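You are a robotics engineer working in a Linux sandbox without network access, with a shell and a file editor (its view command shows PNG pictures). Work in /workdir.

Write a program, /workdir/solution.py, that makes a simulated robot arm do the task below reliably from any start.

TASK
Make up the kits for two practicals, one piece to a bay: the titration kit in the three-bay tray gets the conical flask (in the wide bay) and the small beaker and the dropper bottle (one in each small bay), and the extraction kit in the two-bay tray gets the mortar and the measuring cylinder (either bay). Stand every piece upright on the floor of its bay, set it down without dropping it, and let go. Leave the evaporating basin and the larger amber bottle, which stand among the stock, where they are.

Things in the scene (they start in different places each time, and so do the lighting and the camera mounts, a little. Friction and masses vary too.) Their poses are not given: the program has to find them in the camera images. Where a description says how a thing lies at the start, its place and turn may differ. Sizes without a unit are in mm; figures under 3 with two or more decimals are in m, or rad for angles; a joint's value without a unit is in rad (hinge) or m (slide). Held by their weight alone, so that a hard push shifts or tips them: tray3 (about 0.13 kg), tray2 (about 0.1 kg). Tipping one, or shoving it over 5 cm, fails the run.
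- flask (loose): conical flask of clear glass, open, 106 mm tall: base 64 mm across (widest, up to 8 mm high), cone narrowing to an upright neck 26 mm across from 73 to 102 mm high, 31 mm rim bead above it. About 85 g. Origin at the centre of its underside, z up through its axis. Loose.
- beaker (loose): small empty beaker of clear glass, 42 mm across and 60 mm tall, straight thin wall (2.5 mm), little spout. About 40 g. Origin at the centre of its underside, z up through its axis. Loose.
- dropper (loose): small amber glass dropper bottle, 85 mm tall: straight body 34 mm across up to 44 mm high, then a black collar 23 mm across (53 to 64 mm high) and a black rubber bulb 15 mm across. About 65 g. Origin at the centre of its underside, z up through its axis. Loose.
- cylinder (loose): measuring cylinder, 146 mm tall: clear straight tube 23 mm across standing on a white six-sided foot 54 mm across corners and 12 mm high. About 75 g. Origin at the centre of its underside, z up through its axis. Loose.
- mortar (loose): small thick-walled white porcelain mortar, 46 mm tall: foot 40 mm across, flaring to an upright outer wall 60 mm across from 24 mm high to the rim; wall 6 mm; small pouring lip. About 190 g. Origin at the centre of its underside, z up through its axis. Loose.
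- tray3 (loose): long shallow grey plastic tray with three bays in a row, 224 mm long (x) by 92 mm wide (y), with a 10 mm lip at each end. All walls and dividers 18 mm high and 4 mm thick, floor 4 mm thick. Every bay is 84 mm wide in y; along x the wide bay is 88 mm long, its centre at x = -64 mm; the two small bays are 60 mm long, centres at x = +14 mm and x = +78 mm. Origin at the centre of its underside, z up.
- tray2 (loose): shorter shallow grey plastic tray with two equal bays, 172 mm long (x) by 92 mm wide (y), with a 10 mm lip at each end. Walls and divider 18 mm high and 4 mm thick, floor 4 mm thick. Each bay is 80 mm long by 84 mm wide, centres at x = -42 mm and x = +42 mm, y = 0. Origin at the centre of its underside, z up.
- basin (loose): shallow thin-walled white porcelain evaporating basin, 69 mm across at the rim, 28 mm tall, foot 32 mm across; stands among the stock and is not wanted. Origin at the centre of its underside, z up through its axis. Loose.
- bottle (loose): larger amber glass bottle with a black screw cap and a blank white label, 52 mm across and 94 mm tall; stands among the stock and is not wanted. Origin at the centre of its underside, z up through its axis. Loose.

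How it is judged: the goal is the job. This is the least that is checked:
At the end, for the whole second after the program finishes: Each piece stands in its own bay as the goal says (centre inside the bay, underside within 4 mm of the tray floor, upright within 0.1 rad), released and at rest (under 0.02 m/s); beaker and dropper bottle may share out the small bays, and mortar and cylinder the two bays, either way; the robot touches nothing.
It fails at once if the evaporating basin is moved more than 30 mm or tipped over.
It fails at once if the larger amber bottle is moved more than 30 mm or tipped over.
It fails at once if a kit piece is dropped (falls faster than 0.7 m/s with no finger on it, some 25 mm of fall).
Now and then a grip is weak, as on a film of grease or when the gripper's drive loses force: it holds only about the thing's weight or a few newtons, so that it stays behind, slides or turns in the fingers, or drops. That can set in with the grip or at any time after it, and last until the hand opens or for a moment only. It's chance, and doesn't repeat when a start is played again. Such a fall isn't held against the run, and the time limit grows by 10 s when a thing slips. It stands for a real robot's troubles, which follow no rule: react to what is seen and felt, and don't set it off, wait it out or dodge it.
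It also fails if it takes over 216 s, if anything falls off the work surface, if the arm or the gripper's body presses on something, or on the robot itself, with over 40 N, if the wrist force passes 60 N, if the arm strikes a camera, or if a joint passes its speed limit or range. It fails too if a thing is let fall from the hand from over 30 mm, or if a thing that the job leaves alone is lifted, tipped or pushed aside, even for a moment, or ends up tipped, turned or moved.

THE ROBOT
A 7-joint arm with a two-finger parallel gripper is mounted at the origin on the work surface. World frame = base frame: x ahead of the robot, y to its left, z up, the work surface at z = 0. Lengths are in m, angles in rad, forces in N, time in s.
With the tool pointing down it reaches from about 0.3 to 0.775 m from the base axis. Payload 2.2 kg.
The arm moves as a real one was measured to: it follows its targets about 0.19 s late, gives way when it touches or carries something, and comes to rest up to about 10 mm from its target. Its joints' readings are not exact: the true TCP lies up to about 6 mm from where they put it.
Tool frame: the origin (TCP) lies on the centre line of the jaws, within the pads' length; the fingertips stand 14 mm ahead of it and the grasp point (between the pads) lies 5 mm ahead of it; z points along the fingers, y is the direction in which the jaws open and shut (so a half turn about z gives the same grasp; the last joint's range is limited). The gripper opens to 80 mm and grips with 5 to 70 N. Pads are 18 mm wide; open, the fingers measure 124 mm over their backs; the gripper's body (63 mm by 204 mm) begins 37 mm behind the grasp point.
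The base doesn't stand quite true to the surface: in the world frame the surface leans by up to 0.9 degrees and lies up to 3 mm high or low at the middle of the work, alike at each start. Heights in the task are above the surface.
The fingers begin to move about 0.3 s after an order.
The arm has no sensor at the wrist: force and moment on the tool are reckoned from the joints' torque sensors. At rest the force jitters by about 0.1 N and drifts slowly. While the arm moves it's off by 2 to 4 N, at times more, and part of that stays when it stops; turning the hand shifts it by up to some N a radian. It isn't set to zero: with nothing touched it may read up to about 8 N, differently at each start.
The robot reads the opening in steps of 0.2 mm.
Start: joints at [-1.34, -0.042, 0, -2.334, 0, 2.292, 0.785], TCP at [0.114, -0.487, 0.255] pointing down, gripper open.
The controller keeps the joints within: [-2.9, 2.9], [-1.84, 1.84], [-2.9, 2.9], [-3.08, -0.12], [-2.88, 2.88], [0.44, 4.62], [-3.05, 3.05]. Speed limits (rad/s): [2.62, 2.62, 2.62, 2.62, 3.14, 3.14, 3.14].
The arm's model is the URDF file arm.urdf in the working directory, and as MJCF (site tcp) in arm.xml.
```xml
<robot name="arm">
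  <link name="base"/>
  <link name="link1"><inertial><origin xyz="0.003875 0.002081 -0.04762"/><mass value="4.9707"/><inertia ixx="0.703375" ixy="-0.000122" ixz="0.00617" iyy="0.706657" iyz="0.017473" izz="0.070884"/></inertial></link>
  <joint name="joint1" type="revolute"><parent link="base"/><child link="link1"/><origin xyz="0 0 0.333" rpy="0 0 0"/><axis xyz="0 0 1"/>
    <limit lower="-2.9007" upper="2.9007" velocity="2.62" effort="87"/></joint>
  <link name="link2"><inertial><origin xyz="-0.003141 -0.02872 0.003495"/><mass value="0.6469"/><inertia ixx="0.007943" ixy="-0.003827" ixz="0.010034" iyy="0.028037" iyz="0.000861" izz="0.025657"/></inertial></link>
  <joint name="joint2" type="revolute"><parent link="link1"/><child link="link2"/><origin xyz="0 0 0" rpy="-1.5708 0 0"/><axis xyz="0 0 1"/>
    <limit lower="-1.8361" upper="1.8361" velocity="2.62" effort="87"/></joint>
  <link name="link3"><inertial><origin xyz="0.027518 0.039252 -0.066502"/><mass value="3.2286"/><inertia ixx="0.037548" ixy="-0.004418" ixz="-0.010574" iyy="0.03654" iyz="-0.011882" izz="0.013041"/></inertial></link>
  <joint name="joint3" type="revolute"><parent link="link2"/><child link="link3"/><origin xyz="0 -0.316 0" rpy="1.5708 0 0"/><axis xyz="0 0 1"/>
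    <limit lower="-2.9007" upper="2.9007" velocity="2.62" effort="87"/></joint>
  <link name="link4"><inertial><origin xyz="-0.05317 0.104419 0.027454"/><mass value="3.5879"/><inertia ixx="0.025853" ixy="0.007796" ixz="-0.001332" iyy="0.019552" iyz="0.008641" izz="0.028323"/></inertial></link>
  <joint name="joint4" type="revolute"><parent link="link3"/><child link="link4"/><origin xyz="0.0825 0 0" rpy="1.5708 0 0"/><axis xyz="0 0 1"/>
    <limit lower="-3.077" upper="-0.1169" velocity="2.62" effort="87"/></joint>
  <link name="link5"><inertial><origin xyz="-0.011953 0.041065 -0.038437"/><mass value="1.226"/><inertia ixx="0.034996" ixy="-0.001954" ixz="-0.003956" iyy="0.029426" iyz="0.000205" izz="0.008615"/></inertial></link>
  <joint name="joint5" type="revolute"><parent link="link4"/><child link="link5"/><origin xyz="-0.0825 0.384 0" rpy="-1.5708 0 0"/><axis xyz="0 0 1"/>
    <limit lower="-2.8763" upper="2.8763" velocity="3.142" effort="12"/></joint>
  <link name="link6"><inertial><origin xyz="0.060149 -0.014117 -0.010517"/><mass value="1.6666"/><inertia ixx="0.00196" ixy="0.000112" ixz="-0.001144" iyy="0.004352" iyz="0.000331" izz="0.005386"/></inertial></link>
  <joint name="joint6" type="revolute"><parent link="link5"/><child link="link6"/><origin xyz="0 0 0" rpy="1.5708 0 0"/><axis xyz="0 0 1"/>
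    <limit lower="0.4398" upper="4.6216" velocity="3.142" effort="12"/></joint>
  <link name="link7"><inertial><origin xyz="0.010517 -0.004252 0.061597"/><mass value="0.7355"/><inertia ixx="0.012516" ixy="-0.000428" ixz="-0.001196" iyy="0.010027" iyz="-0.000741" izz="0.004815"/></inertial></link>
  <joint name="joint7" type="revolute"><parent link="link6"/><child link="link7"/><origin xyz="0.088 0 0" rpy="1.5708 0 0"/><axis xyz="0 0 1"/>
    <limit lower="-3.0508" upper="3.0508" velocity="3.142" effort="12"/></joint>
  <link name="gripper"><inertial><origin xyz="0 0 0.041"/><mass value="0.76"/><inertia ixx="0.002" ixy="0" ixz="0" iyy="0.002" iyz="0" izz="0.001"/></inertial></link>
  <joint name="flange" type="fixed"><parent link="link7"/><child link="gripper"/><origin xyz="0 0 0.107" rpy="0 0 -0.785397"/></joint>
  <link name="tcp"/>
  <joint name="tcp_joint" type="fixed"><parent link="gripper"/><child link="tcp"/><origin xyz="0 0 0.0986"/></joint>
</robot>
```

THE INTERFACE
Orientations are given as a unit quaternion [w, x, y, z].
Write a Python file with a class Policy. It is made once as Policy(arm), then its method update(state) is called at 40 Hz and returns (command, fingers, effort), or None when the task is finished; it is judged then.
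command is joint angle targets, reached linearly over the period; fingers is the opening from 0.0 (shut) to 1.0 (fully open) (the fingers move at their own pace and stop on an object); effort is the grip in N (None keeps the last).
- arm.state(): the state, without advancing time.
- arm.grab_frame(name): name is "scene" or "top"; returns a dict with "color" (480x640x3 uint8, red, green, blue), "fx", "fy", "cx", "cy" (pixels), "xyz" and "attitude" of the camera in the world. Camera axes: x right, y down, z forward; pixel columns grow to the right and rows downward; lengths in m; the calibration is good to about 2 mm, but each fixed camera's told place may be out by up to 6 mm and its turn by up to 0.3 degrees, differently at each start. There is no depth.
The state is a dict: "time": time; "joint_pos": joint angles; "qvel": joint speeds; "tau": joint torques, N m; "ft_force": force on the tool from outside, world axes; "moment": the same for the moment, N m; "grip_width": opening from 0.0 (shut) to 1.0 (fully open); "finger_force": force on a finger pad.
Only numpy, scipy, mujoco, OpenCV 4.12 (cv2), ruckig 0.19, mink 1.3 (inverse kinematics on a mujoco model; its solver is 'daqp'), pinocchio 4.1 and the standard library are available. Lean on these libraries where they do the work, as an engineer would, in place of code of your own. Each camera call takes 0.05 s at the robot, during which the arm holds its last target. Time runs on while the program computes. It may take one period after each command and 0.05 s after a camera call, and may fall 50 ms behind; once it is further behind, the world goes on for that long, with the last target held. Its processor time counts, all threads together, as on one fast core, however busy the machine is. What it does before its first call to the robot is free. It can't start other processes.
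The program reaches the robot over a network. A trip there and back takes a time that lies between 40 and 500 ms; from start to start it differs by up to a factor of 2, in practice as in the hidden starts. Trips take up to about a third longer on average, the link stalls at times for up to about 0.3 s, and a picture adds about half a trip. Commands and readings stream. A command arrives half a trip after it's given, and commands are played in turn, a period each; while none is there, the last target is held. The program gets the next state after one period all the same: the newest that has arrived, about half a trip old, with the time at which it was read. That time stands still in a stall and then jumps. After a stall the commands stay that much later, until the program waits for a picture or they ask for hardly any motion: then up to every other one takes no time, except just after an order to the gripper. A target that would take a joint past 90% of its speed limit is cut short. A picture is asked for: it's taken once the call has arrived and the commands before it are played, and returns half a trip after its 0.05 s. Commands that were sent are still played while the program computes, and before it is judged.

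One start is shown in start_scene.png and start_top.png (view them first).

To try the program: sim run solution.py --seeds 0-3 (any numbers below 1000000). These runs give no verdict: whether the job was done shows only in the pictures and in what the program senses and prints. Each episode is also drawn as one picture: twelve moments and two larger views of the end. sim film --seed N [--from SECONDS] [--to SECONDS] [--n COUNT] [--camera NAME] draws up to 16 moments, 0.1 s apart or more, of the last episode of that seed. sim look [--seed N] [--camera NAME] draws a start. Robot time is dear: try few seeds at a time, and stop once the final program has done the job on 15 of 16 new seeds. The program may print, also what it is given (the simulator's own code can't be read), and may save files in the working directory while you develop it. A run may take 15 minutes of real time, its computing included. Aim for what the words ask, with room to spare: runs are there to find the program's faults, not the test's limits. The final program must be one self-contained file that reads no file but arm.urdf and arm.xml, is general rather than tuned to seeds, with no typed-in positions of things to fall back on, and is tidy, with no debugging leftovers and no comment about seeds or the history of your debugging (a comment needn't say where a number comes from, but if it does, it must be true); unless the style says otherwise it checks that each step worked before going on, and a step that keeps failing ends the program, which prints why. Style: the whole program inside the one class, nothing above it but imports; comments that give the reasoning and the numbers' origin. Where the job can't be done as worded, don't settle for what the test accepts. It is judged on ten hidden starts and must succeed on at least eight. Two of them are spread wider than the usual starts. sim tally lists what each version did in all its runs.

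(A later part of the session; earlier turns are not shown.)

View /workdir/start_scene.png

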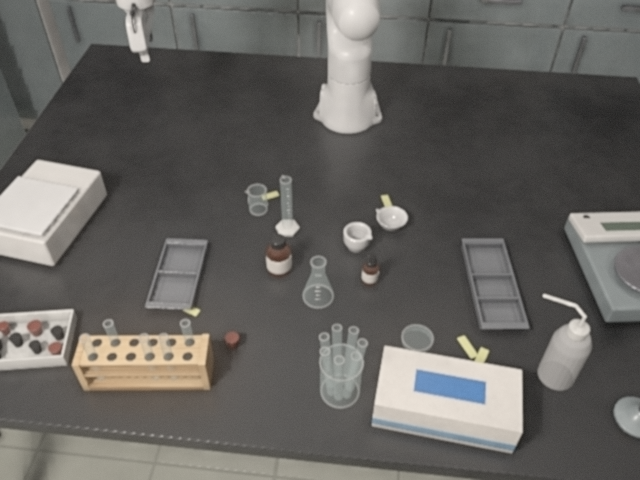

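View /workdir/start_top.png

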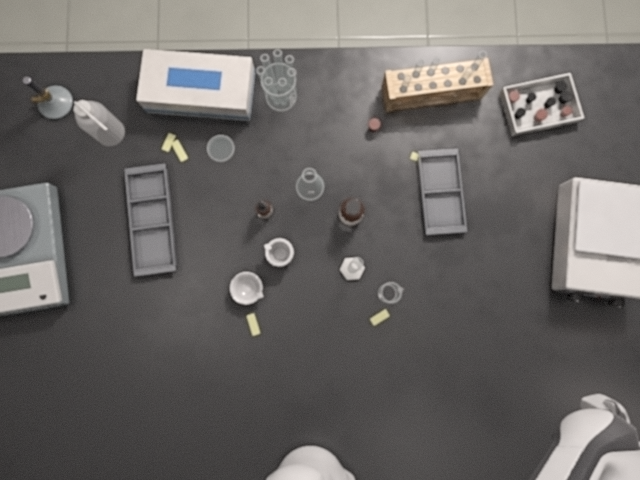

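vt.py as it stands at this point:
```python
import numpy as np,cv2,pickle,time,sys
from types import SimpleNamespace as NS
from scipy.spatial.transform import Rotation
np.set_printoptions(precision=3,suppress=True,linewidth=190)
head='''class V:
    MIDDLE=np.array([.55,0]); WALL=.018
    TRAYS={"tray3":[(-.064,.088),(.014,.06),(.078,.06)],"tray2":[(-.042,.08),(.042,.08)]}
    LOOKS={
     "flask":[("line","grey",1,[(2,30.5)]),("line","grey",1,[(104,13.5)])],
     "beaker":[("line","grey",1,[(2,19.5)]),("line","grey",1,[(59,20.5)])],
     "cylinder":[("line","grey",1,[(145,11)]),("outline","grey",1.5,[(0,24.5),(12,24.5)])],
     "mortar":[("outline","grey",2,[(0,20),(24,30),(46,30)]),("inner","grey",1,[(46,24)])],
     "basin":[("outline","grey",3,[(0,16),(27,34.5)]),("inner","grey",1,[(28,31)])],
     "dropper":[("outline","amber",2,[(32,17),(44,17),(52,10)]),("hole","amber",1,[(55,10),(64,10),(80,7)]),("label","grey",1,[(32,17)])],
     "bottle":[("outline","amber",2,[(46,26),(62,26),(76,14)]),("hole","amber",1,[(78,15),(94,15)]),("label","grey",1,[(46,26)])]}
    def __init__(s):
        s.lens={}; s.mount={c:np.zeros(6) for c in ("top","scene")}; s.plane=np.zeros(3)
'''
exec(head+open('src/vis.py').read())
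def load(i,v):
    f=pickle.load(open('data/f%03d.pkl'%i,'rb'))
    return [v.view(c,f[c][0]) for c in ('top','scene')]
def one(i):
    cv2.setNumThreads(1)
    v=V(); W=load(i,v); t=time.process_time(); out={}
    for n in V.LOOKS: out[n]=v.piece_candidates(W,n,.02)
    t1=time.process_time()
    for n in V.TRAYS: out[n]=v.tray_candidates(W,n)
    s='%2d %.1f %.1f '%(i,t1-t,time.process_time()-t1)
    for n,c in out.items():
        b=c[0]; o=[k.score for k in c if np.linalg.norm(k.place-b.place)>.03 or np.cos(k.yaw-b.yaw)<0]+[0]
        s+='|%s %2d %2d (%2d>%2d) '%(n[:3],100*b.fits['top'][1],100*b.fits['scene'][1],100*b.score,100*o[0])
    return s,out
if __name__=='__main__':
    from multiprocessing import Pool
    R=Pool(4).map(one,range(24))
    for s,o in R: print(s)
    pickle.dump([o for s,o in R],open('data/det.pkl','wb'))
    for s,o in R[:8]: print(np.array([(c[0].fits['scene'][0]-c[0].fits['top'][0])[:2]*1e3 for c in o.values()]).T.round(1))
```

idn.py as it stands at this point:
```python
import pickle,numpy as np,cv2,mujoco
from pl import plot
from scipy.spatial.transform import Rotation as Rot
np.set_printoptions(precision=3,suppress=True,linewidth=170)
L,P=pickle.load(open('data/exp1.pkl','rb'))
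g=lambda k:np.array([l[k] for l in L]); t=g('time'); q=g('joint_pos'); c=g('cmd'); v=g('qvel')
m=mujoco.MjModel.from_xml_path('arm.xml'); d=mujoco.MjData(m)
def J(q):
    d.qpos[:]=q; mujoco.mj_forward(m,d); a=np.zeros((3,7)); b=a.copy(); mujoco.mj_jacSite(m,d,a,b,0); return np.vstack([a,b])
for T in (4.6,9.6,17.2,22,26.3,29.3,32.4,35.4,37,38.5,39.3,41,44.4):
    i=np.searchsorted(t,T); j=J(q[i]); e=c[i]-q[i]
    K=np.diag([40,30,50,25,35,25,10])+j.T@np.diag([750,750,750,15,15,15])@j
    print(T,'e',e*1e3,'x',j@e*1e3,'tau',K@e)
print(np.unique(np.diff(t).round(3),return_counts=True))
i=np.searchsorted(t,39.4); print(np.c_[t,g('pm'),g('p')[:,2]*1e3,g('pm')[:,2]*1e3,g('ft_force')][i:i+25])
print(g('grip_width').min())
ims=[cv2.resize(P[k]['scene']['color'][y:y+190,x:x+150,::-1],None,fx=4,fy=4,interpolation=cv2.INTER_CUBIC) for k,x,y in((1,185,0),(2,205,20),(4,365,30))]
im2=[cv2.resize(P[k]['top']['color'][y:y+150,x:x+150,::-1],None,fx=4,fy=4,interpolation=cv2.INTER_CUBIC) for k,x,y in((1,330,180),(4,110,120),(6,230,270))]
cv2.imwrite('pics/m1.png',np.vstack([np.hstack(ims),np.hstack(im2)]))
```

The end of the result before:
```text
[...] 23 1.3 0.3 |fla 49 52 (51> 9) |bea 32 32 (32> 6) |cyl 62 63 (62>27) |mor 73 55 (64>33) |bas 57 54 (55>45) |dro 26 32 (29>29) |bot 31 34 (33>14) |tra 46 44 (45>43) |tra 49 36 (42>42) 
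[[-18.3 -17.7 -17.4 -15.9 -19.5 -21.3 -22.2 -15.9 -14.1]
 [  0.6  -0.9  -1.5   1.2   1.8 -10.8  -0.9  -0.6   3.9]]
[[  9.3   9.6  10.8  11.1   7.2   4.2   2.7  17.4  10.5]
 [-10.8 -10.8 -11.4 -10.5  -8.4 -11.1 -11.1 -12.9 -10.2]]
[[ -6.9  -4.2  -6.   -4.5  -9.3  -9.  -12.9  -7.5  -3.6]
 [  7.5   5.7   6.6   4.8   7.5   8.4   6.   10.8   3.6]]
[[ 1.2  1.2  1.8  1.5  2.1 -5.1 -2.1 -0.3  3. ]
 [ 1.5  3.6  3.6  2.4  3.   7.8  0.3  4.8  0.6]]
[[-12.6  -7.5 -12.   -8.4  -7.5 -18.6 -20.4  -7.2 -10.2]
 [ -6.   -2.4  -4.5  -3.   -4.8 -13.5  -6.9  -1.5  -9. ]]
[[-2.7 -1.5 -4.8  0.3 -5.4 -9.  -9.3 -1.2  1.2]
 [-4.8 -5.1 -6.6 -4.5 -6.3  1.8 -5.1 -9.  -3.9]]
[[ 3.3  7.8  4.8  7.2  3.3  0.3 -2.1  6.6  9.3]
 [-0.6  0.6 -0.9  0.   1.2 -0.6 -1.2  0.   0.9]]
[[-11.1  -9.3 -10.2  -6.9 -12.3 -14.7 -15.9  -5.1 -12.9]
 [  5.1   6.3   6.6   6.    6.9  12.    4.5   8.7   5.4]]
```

```bash
cd /workdir; cat > avg.py <<'E'
from vt import *
D=pickle.load(open('data/det.pkl','rb'))
rows=[[],[]]; tr=[]
for n in V.LOOKS:
  for k,c in enumerate(('scene','top')):
    acc=[]
    for i in range(24):
        v=V(); load(i,v); p=D[i][n][0].fits[c][0]; C=v.projection(c)[1]; s=C-p; 
        el=np.degrees(np.arctan2(s[2],np.hypot(*s[:2])))
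        if c=='top' and not 74<el<79: continue
        h=np.r_[s[:2],0]/np.hypot(*s[:2]); side=np.cross([0,0,1],h)
        a,b=np.meshgrid(np.arange(-45,45,1/3),np.arange(160,-50,-1/3) if c=='scene' else np.arange(-90,50,1/3))
        P=p+(a[...,None]*side+b[...,None]*(np.array([0,0,1]) if c=='scene' else h))/1e3
        uv=v.project(c,P).astype(np.float32); acc.append(cv2.remap(v.lens[c]['color'],uv[...,0],uv[...,1],cv2.INTER_CUBIC))
    im=np.median(acc,0).astype(np.uint8)[:,:,::-1].copy()
    if c=='scene':
        for z in range(-40,160,10): cv2.line(im,(0,(160-z)*3),(12,(160-z)*3),(0,255,255)); cv2.putText(im,str(z),(14,(160-z)*3+4),0,.35,(0,255,255))
    for x in range(-40,50,10): cv2.line(im,(135+3*x,0),(135+3*x,10),(0,255,255))
    rows[k].append(im)
cv2.imwrite('pics/m1.png',np.vstack([np.hstack(r) for r in rows]))
E
python avg.py
```

View /workdir/pics/m1.png

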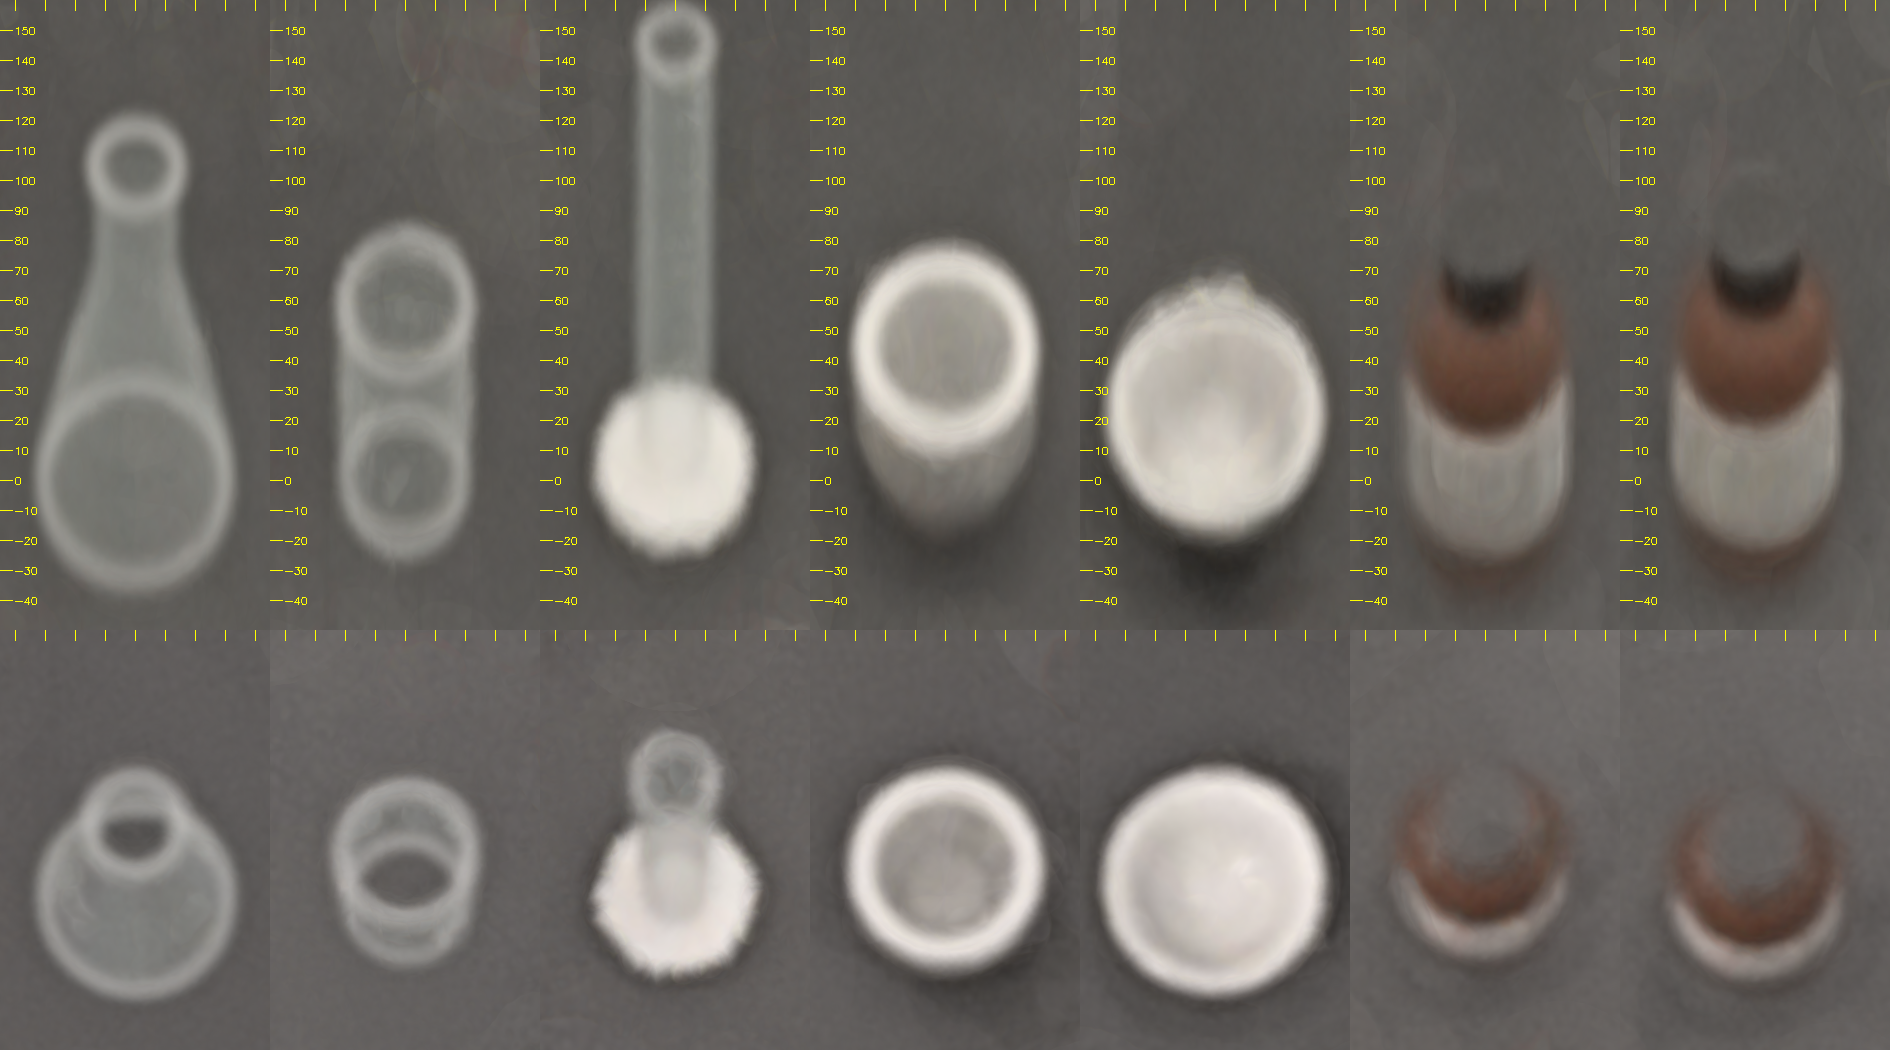

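```bash
cd /workdir; python - <<'E'
s=open('avg.py').read()
s=s.replace("p=D[i][n][0].fits[c][0]","p=[k for k in D[i][n] if n!='dropper' or np.linalg.norm(k.place-D[i]['bottle'][0].place)>.05][0].fits[c][0]").replace("for n in V.LOOKS","for n in ('dropper','bottle')")
s=s.replace("np.vstack([np.hstack(r) for r in rows])","cv2.resize(np.hstack([np.hstack(rows[0])[130:],np.hstack([np.pad(r,((80,0),(0,0),(0,0))) for r in rows[1]])]),None,fx=1.7,fy=1.7)")
exec(s)
E
```

View /workdir/pics/m1.png

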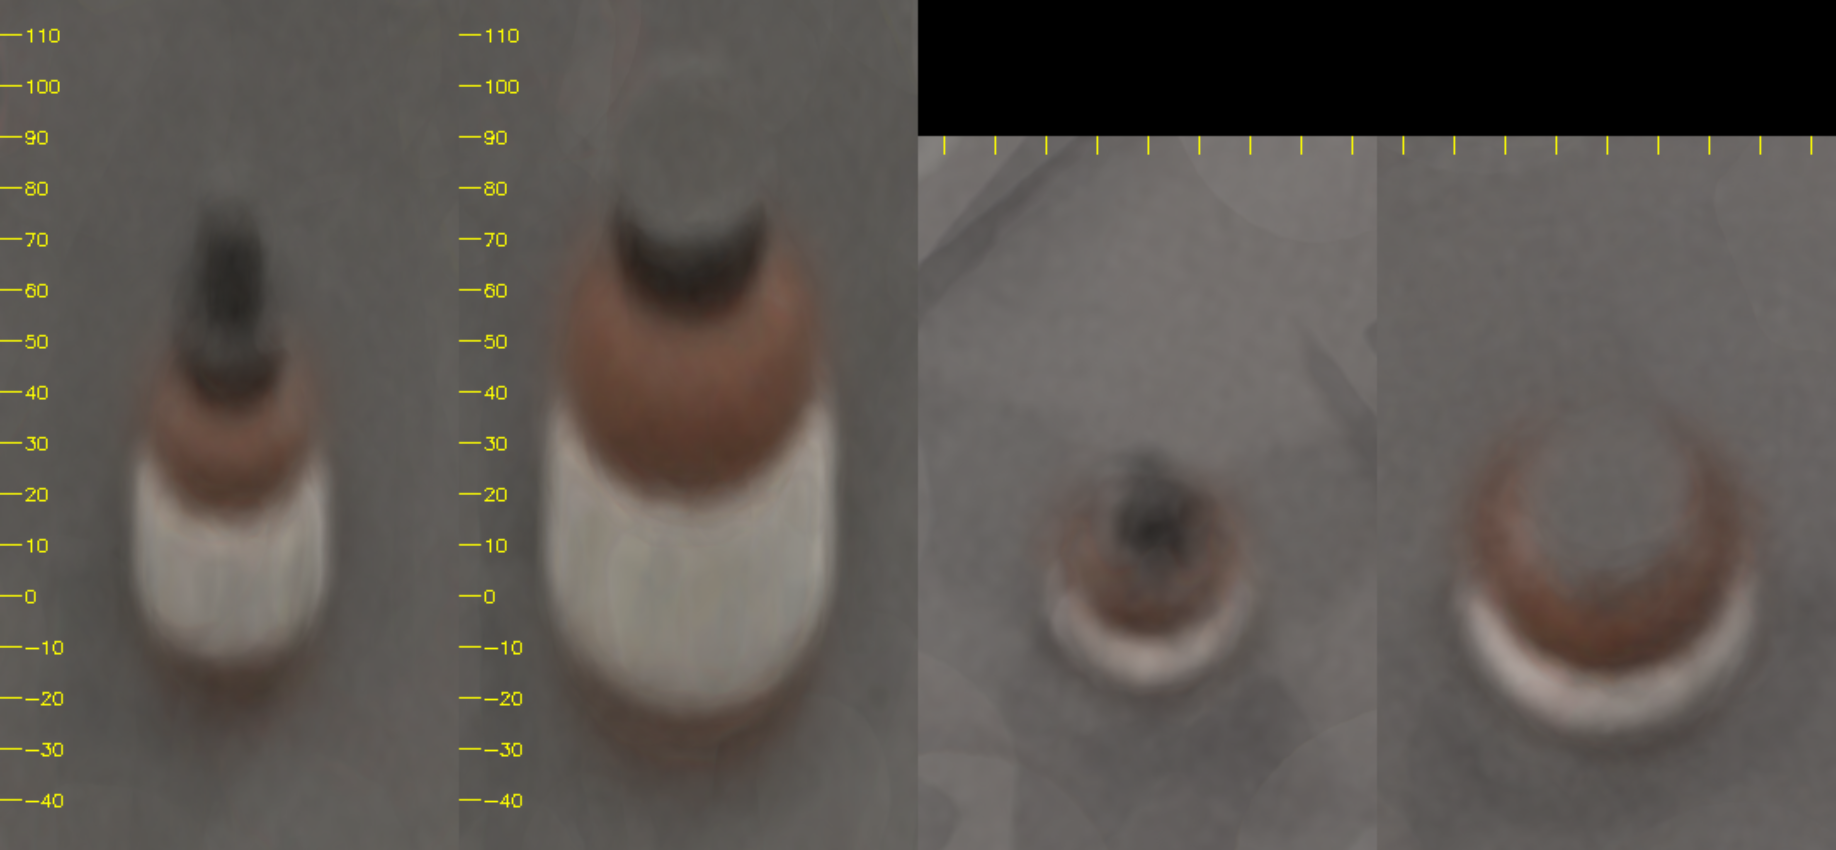

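```bash
cd /workdir; cat > avg2.py <<'E'
from vt import *
D=pickle.load(open('data/det.pkl','rb'))
rows=[]
for c in ('top','scene'):
  r=[]
  for i in (0,2,7,11,13,19):
    v=V(); load(i,v); k=D[i]['tray3'][0]; p=k.fits[c][0]
    a,b=np.meshgrid(np.arange(-60,60,.4),np.arange(-140,140,.4))
    P=p+np.stack([b,a,a*0+18],-1)@v.surface_frame(k.yaw).T/1e3
    uv=v.project(c,P).astype(np.float32); r.append(cv2.remap(v.lens[c]['color'],uv[...,0],uv[...,1],cv2.INTER_CUBIC)[:,:,::-1])
  rows.append(np.hstack(r))
r=[]
for i,n in ((18,'beaker'),(18,'flask'),(11,'beaker')):
  for c in ('top','scene'):
    v=V(); load(i,v); u,w=v.project(c,D[i][n][0].fits['top'][0]+[0,0,.04]).astype(int); r.append(cv2.resize(v.lens[c]['color'][w-30:w+30,u-30:u+30,::-1],(300,300),interpolation=cv2.INTER_CUBIC))
rows.append(np.hstack(r))
cv2.imwrite('pics/m1.png',np.vstack(rows))
E
python avg2.py
```

View /workdir/pics/m1.png

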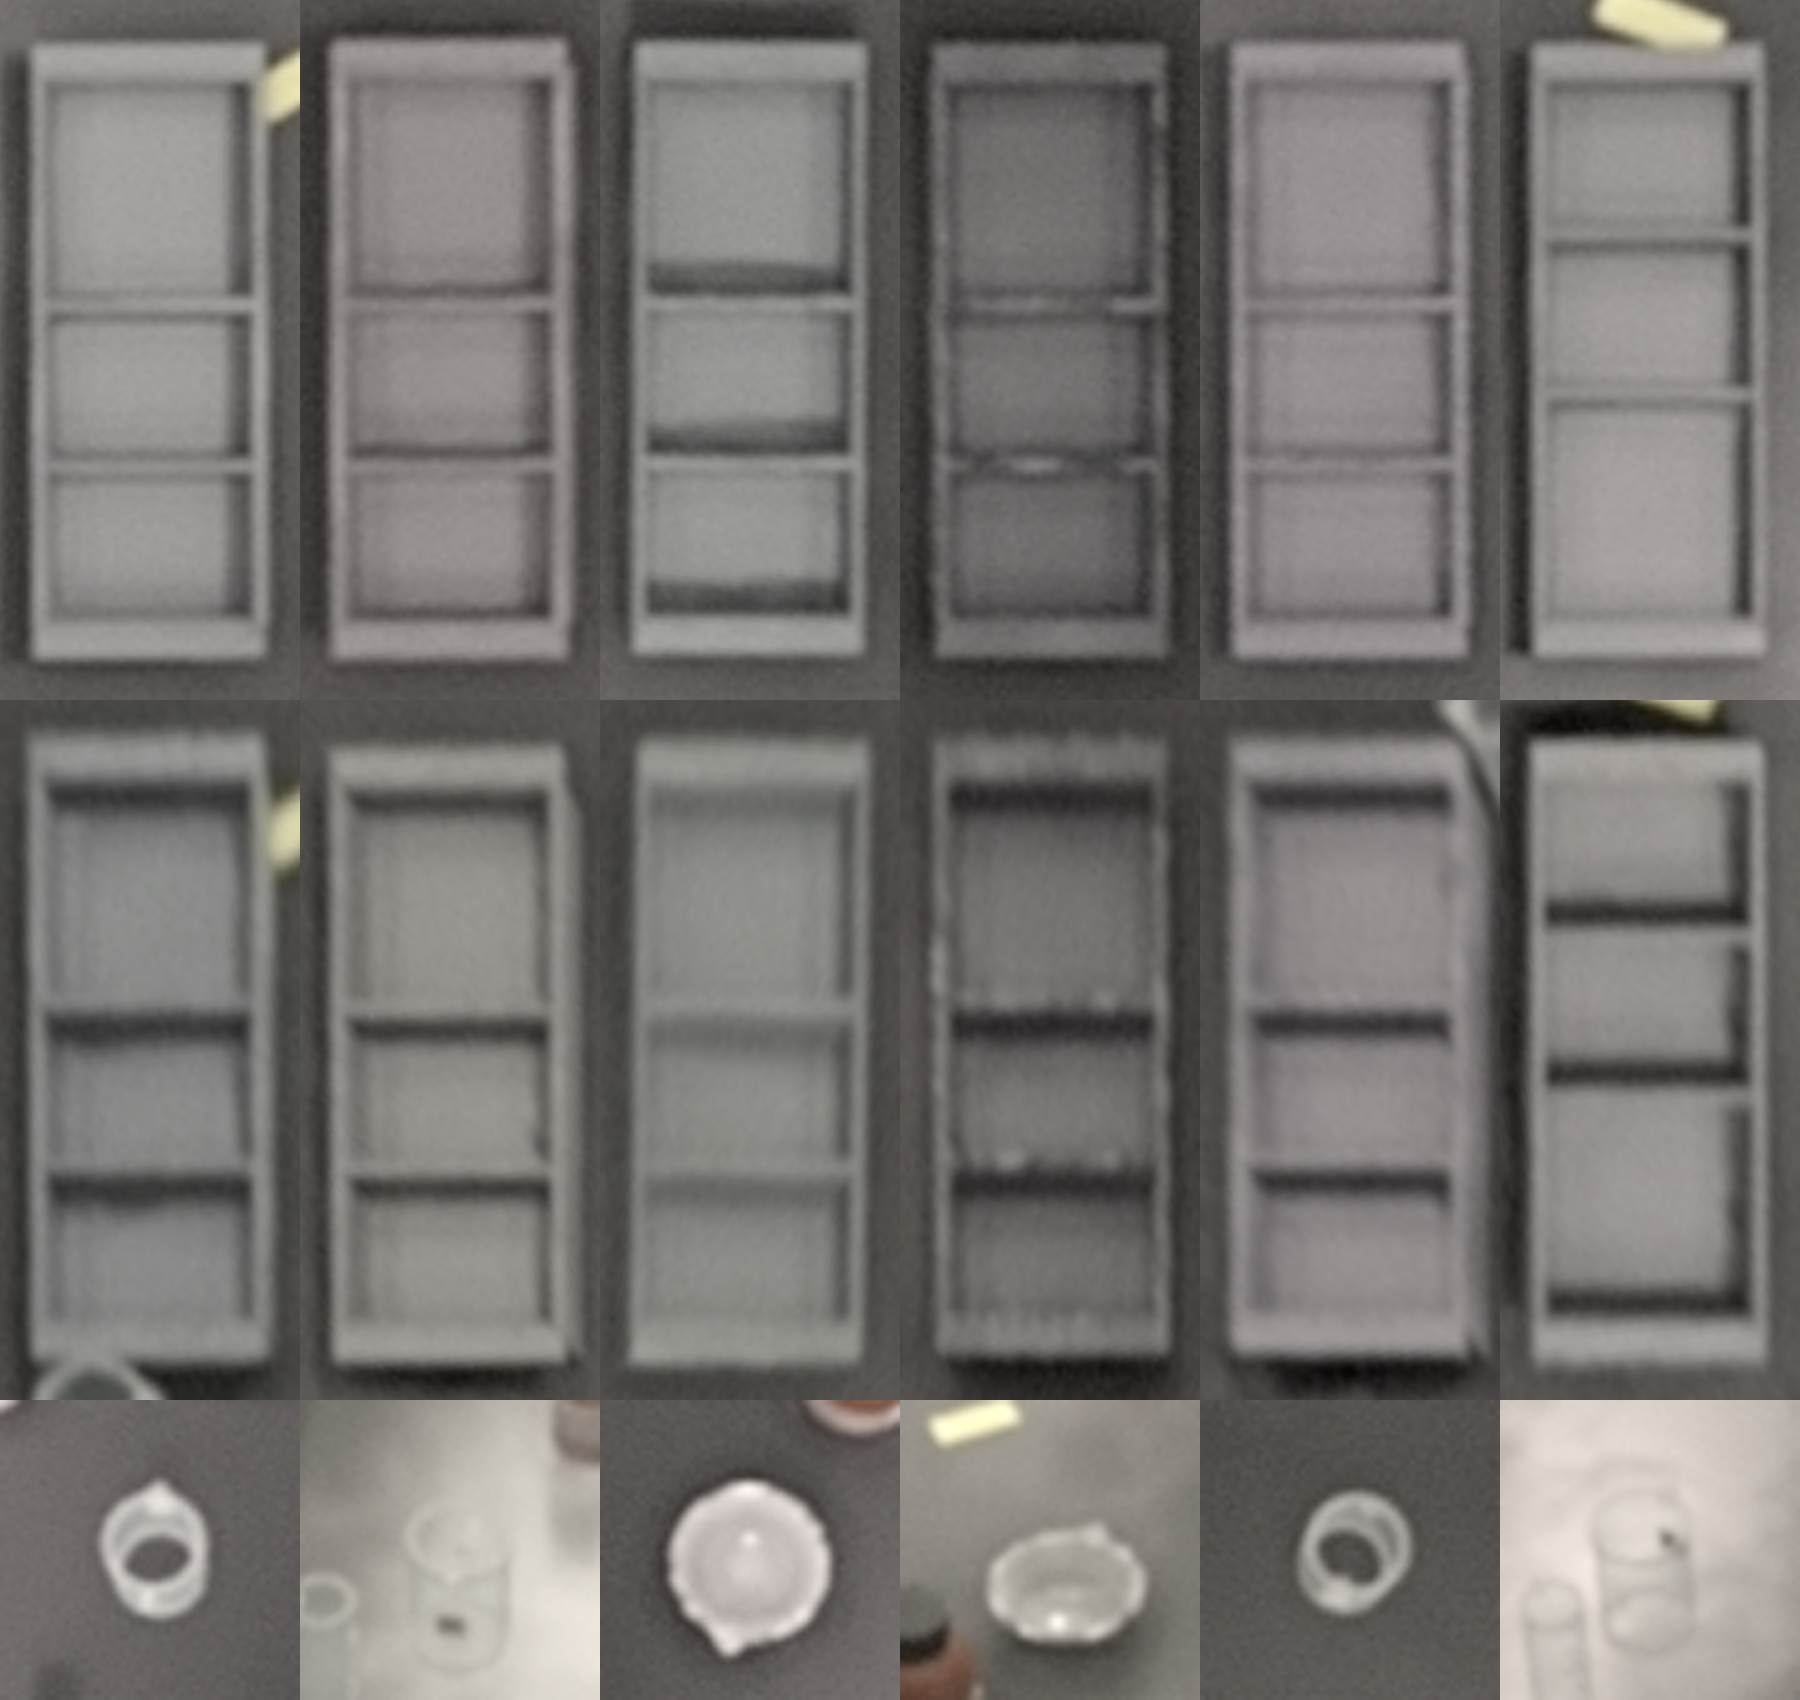

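```bash
cd /workdir; cat > src/motion.py <<'E'
    # ------------------------------------------------------------------ kinematics and servo

    def link_pose(self, q, name="tcp", kind="site"):
        self.robot.update(q)
        pose = self.robot.get_transform_frame_to_world(name, kind)
        return pose.translation().copy(), pose.rotation().as_matrix()

    def tool_frame(self, yaw, pitch=0.0):
        """Fingers square to the surface (or pitched about the jaw axis); the jaws open square to `yaw`."""
        return self.surface_frame(yaw) @ Rotation.from_euler("y", np.pi - pitch).as_matrix() @ np.diag([-1, -1, 1])

    def solve(self, pose, q, rounds=3):
        """Joint angles for a pose (x, y, z, yaw, pitch) of the grasp point, starting from q."""
        frame = self.tool_frame(*pose[3:])
        tcp = pose[:3] - frame[:, 2] * self.GRASP_AHEAD
        self.reach.set_target(mink.SE3.from_rotation_and_translation(mink.SO3.from_matrix(frame), tcp))
        self.robot.update(q)
        for _ in range(rounds):
            self.posture.set_target(self.robot.q * [1, 1, 0, 1, 1, 1, 1])
            speed = mink.solve_ik(self.robot, [self.reach, self.posture], 1.0, "daqp", 1e-4, limits=self.limits)
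            self.robot.integrate_inplace(speed, 1.0)
        return self.robot.q.copy()

    def grasp_point(self, q=None):
        """Where the joint readings put the grasp point, and the tool's frame."""
        tcp, frame = self.link_pose(self.state["joint_pos"] if q is None else q)
        return tcp + frame[:, 2] * self.GRASP_AHEAD, frame

    def command(self):
        """The wanted angles, trimmed, and led by as much as it takes the servo to overcome each joint's
        friction in the direction in which that joint last had to go."""
        target = self.wanted + self.trim
        self.heading = np.clip(self.heading + (target - self.last_target) / 0.0015, -1, 1)
        self.last_target = target
        self.robot.update(target)
        jacobian = self.robot.get_frame_jacobian("tcp", "site")
        stiffness = np.diag(self.JOINT_STIFFNESS) + jacobian.T @ np.diag(self.TOOL_STIFFNESS) @ jacobian
        self.lead += 0.4 * (np.linalg.solve(stiffness, self.FRICTION * self.heading + self.LOAD) - self.lead)
        return np.clip(target + self.lead, *self.model.jnt_range.T + [[0.02], [-0.02]])

    # ------------------------------------------------------------------ motions (generators, a period a step)

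    def wait(self, seconds):
        for _ in range(round(seconds / self.PERIOD)):
            yield

    def move(self, *poses, speed=0.3, stop=None):
        """Follows the poses with rounded corners. Returns True if `stop()` cut the motion short."""
        knots = np.array([self.pose, *poses])
        # A radian of turn counts as 0.2 m, which holds the wrist to half its speed limit at full speed.
        along = np.r_[0, np.cumsum(np.linalg.norm(np.diff(knots, axis=0) * [1, 1, 1, 0.2, 0.3], axis=1) + 1e-6)]
        order, timing = ruckig.InputParameter(1), ruckig.Trajectory(1)
        order.target_position = [along[-1]]
        order.max_velocity, order.max_acceleration, order.max_jerk = [speed], [0.6], [3.0]
        ruckig.Ruckig(1).calculate(order, timing)
        done = [timing.at_time(t)[0][0] for t in np.arange(0, timing.duration + self.PERIOD, self.PERIOD)]
        path = np.column_stack([np.interp(done + [along[-1]] * 4, along, column) for column in knots.T])
        path = uniform_filter1d(np.r_[[knots[0]] * 3, path], 7, axis=0, mode="nearest")
        for self.pose in path:
            self.wanted = self.solve(self.pose, self.wanted)
            yield
            if stop and stop():
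                return True
        return False

    def rest(self):
        """Waits until the readings, which come a network trip late, show the arm standing still."""
        yield from self.wait(self.trip + 0.15)
        still, read_at = 0, self.state["time"]
        for _ in range(round(2.0 / self.PERIOD)):
            yield
            if self.state["time"] > read_at:
                near = np.abs(self.state["joint_pos"] - self.wanted).max() < 0.06
                still = still + 1 if near and np.abs(self.state["qvel"]).max() < 0.008 else 0
                read_at = self.state["time"]
            if still >= 3:
                return

    def settle(self, tolerance=0.0012):
        """Trims away what friction and load leave between the wanted and the read pose."""
        for _ in range(4):
            yield from self.rest()
            (point, frame), (goal, goal_frame) = self.grasp_point(), self.grasp_point(self.wanted)
            miss = (point - goal) * [1, 1, 0.6]
            if np.linalg.norm(miss) < tolerance and np.linalg.norm(frame[:, 2] - goal_frame[:, 2]) < 0.015:
                return
            error = np.clip(self.wanted - self.state["joint_pos"], -0.02, 0.02)
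            for _ in range(5):
                self.trim = self.trim + 0.8 * error / 5
                yield
E
cat > exp2h.py <<'E'
import numpy as np, pickle, mujoco, mink, ruckig, cv2
from types import SimpleNamespace as NS
from scipy.spatial.transform import Rotation
from scipy.ndimage import uniform_filter1d
np.set_printoptions(precision=2,suppress=True,linewidth=190)
class Policy:
    PERIOD=.025; GRASP_AHEAD=.005; MIDDLE=np.array([.55,0])
    JOINT_STIFFNESS=[40,30,50,25,35,25,10]; TOOL_STIFFNESS=[750,750,750,15,15,15]
    FRICTION=np.array([1.1,.9,.9,1.,.8,.75,.3]); LOAD=np.zeros(7)
    def __init__(self, arm):
        s=self
        s.arm=arm; s.model=mujoco.MjModel.from_xml_path('arm.xml'); s.robot=mink.Configuration(s.model)
        s.reach=mink.FrameTask('tcp','site',1.0,0.5); s.posture=mink.PostureTask(s.model,[0,0,3e-2,0,0,0,0]); s.limits=[mink.ConfigurationLimit(s.model)]
        s.lens={}; s.mount={c:np.zeros(6) for c in ("top","scene")}; s.plane=np.zeros(3)
        s.state=arm.state(); s.wanted=s.state['joint_pos'].copy(); s.last_target=s.wanted.copy(); s.trim=np.zeros(7); s.heading=np.zeros(7); s.lead=np.zeros(7)
        p,R=s.grasp_point(); s.pose=np.r_[p,np.arctan2(R[1,0],R[0,0]),0]
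        s.f=1.0; s.log=[]; s.pics=[]; s.g=s.run(); s.trip=.5; s.rests=[]
    def snap(s):
        s.pics.append(dict(top=s.arm.grab_frame('top'),scene=s.arm.grab_frame('scene'),q=s.state['joint_pos'],w=s.state['grip_width']))
    def rec(s,tag):
        s.rests.append(dict(q=s.state['joint_pos'],w=s.wanted.copy(),cmd=s.cmd,h=s.heading.copy(),tag=tag))
        print(tag,round(s.state['time'],1),(s.grasp_point()[0]-s.pose[:3])*1e3,(s.state['joint_pos']-s.wanted)*1e3)
    def run(s):
        s.snap()
        for p in ([.42,-.3,.19,0,0],[.65,-.25,.19,-.5,0],[.65,.25,.19,.8,0],[.42,.3,.19,0,0],[.5,.0,.19,0,0],[.5,.0,.19,0,.3],[.5,0,.19,0,-.3]):
            s.trim=s.trim*0
            yield from s.move(np.array(p)+[0,0,.04,0,0]); yield from s.rest(); s.rec('a')
            yield from s.move(p,speed=.08); yield from s.rest(); s.rec('b'); 
            if p[4]==0: yield from s.settle(); s.rec('c')
            s.snap()
        pickle.dump((s.log,s.pics,s.rests),open('data/exp2_%d.pkl'%(s.pics[0]['top']['xyz'][0]*1e5),'wb'))
    def update(s,st):
        s.state=st
        try: next(s.g)
        except StopIteration: return None
        s.cmd=s.command()
        s.log.append(dict(st,cmd=s.cmd,w=s.wanted.copy(),p=s.pose.copy(),pm=s.grasp_point()[0],f=s.f))
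        return s.cmd,s.f,20.
E
cat exp2h.py src/motion.py src/vis.py > exp2.py; sim run exp2.py --seeds 2-4
```

```text
seed 2: ran (53.29 s)
  peaks (forces smoothed over 0.04 s; joint_speed as a share of its limit): {'wrist_N': 1.55, 'joint_speed': 0.44}
  printed:
    a 4.0 [3.09 0.51 0.93] [ 7.54  5.32 -3.25 10.09 -0.02 -6.77  5.37]
    b 5.7 [1.59 1.53 1.74] [ 7.54 -3.27 -3.28  0.34  0.02 -0.98  5.15]
    c 7.4 [ 0.08 -0.41  1.31] [-13.32  -2.42  12.47   0.34   0.01  -0.93  -0.19]
    a 10.9 [1.32 1.32 1.31] [ 7.92  2.24 -5.88  7.55 -0.   -7.11  0.22]
    b 12.6 [0.15 1.72 0.88] [ 7.92 -2.54 -5.87 -1.81  0.01 -0.91  0.69]
    c 16.5 [-0.35 -1.11  0.27] [-13.92  -0.    12.98   0.7    0.01  -0.88   0.67]
    a 21.1 [-0.05  2.81  1.62] [-4.57  1.77  8.99  7.27  0.01 -5.94  4.96]
    b 23.0 [-1.14  2.43  1.01] [-4.55 -2.5   8.89 -1.72  0.01  0.32  4.36]
    c 26.7 [0.48 1.2  0.03] [ 12.99   2.   -12.33   3.02   0.02   0.35  -1.02]
    a 30.4 [ 1.34 -0.2   0.93] [ 4.18  0.14 -5.96  2.39 -0.01 -0.03 -2.81]
    b 32.2 [ 0.15 -1.11  0.31] [ 4.17 -1.58 -5.96 -0.91  0.02 -1.63 -2.25]
    c 32.9 [ 0.16 -1.12  0.3 ] [ 4.18 -1.58 -5.98 -0.95 -0.   -1.52 -2.23]
    a 36.6 [ 2.16 -2.18  0.68] [ 1.1   6.3  -5.44 10.83  0.01 -8.21 -0.62]
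    b 38.5 [ 0.33 -2.23  1.35] [ 1.1  -2.33 -5.46  0.89  0.   -1.9  -0.61]
    c 41.1 [0.2  0.38 0.18] [ 12.78   0.2  -11.81   0.9   -0.    -0.86  -0.61]
    a 44.0 [1.86 0.5  0.58] [-9.62  3.31 10.88  4.27  0.02  2.17 -0.62]
    b 45.8 [-0.04  0.54  0.02] [-9.79 -0.27 10.88 -1.7   0.03  4.04 -0.62]
    a 49.1 [ 2.12  0.12 -0.07] [-10.85   8.45  10.87  11.58   0.02  -7.42  -0.61]
    b 50.8 [0.04 0.23 0.96] [-10.83  -1.03  10.88   1.43   0.01  -3.22  -0.62]
seed 3: ran (53.48 s)
  peaks (forces smoothed over 0.04 s; joint_speed as a share of its limit): {'wrist_N': 1.06, 'joint_speed': 0.44}
  printed:
    a 3.9 [3.06 0.52 0.94] [ 7.14  5.2  -2.87 10.    0.03 -6.79  5.49]
    b 5.7 [1.28 1.77 0.76] [ 7.15 -2.24 -2.85 -1.29 -0.01  1.33  5.16]
    c 7.4 [-0.22 -0.35  0.77] [-11.06  -2.25  10.02  -1.28   0.02   1.33  -0.35]
    a 11.1 [1.42 1.33 1.47] [ 7.87  2.29 -5.77  8.02  0.01 -7.41  0.33]
    b 12.9 [0.17 1.75 1.01] [ 7.86 -2.68 -5.76 -1.7   0.04 -1.13  0.7 ]
    c 16.6 [ 0.1  -1.26  0.14] [-13.56   1.46  12.63   2.72   0.01  -1.09   0.72]
    a 21.3 [-0.01  2.83  1.74] [-4.66  1.79  9.09  7.6  -0.01 -6.23  4.71]
    b 23.0 [-1.16  2.43  1.21] [-4.69 -2.81  9.04 -1.69  0.    0.    4.4 ]
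    c 26.8 [0.25 1.19 0.05] [ 13.42   1.54 -12.67   2.41   0.01   0.03  -0.99]
    a 30.4 [ 1.25 -0.17  0.97] [ 4.04 -0.1  -5.68  2.17  0.01  0.   -2.56]
    b 32.2 [ 0.2  -1.    0.52] [ 4.03 -1.78 -5.7  -0.57  0.02 -1.99 -2.17]
    c 32.9 [ 0.19 -0.99  0.53] [ 4.05 -1.81 -5.7  -0.58 -0.01 -1.97 -2.19]
    a 36.6 [ 2.16 -2.13  0.68] [ 0.89  6.31 -5.13 10.83  0.01 -8.2  -0.56]
    b 38.4 [ 0.16 -2.18  0.35] [ 0.86 -0.56 -5.14  0.19 -0.   -0.   -0.55]
    c 41.2 [0.19 0.39 0.37] [ 12.9   -0.57 -11.92   0.2    0.02   0.08  -0.53]
    a 44.2 [1.85 0.51 0.58] [-9.61  3.3  10.89  4.28  0.01  2.11 -0.55]
    b 45.9 [-0.05  0.56 -0.  ] [-9.77 -0.26 10.88 -1.76  0.02  4.14 -0.55]
    a 49.3 [ 2.07  0.17 -0.02] [-10.78   8.18  10.9   11.37   0.01  -7.36  -0.55]
    b 51.0 [-0.02  0.25  0.79] [-10.79  -0.85  10.89   1.17   0.01  -2.88  -0.56]
seed 4: ran (54.17 s)
  peaks (forces smoothed over 0.04 s; joint_speed as a share of its limit): {'wrist_N': 1.11, 'joint_speed': 0.44}
  printed:
    a 4.2 [3.1  0.54 0.91] [ 7.61  5.35 -3.26 10.09  0.01 -6.77  5.31]
    b 6.0 [1.28 1.77 0.76] [ 7.6  -2.25 -3.29 -1.29  0.02  1.33  5.18]
    c 7.8 [-0.01 -0.05  0.76] [-13.18  -2.25  12.8   -1.3    0.01   1.33  -0.1 ]
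    a 11.4 [1.41 1.32 1.44] [ 7.92  2.31 -5.84  7.99  0.01 -7.38  0.31]
    b 13.2 [0.24 1.7  1.74] [ 7.93 -3.46 -5.85 -1.01  0.03 -2.43  0.68]
    c 17.1 [-1.18 -0.89 -0.21] [-13.81  -0.62  12.7   -1.01   0.01  -2.41   0.68]
    a 21.9 [-0.05  2.85  1.64] [-4.34  1.81  8.78  7.39  0.02 -6.05  4.88]
    b 23.6 [-1.15  2.47  1.  ] [-4.34 -2.49  8.73 -1.72  0.01  0.35  4.42]
    c 27.3 [-0.25  1.09  0.03] [ 13.39   0.25 -12.51   0.32   0.01   0.36  -1.07]
    a 30.9 [ 1.25 -0.16  0.96] [ 3.64 -0.05 -5.27  2.21 -0.02  0.02 -2.61]
    b 32.7 [ 0.16 -0.98  0.53] [ 3.65 -1.85 -5.26 -0.63  0.04 -2.01 -2.16]
    c 33.4 [ 0.16 -0.97  0.53] [ 3.67 -1.85 -5.26 -0.63  0.02 -2.   -2.16]
    a 37.3 [ 2.16 -2.11  0.69] [ 0.55  6.28 -4.74 10.83  0.01 -8.2  -0.51]
    b 39.0 [ 0.18 -2.14  0.37] [ 0.53 -0.57 -4.74  0.19  0.02  0.08 -0.52]
    c 41.6 [0.18 0.28 0.36] [ 12.62  -0.56 -11.86   0.18   0.02   0.1   -0.53]
    a 44.7 [1.86 0.5  0.59] [-9.6   3.27 10.86  4.27  0.02  2.15 -0.52]
    b 46.5 [-0.1   0.55 -0.06] [-9.76 -0.24 10.87 -1.93  0.02  4.28 -0.52]
    a 49.9 [1.95 0.18 0.04] [-10.73   7.63  10.87  10.75   0.01  -7.05  -0.5 ]
    b 51.6 [-0.01  0.23  0.78] [-10.82  -0.82  10.87   1.19   0.01  -2.86  -0.51]
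seed 2 drawn, picture: /workdir/pics/film_28_2.png
seed 3 drawn, picture: /workdir/pics/film_28_3.png
seed 4 drawn, picture: /workdir/pics/film_28_4.png
3 run
```

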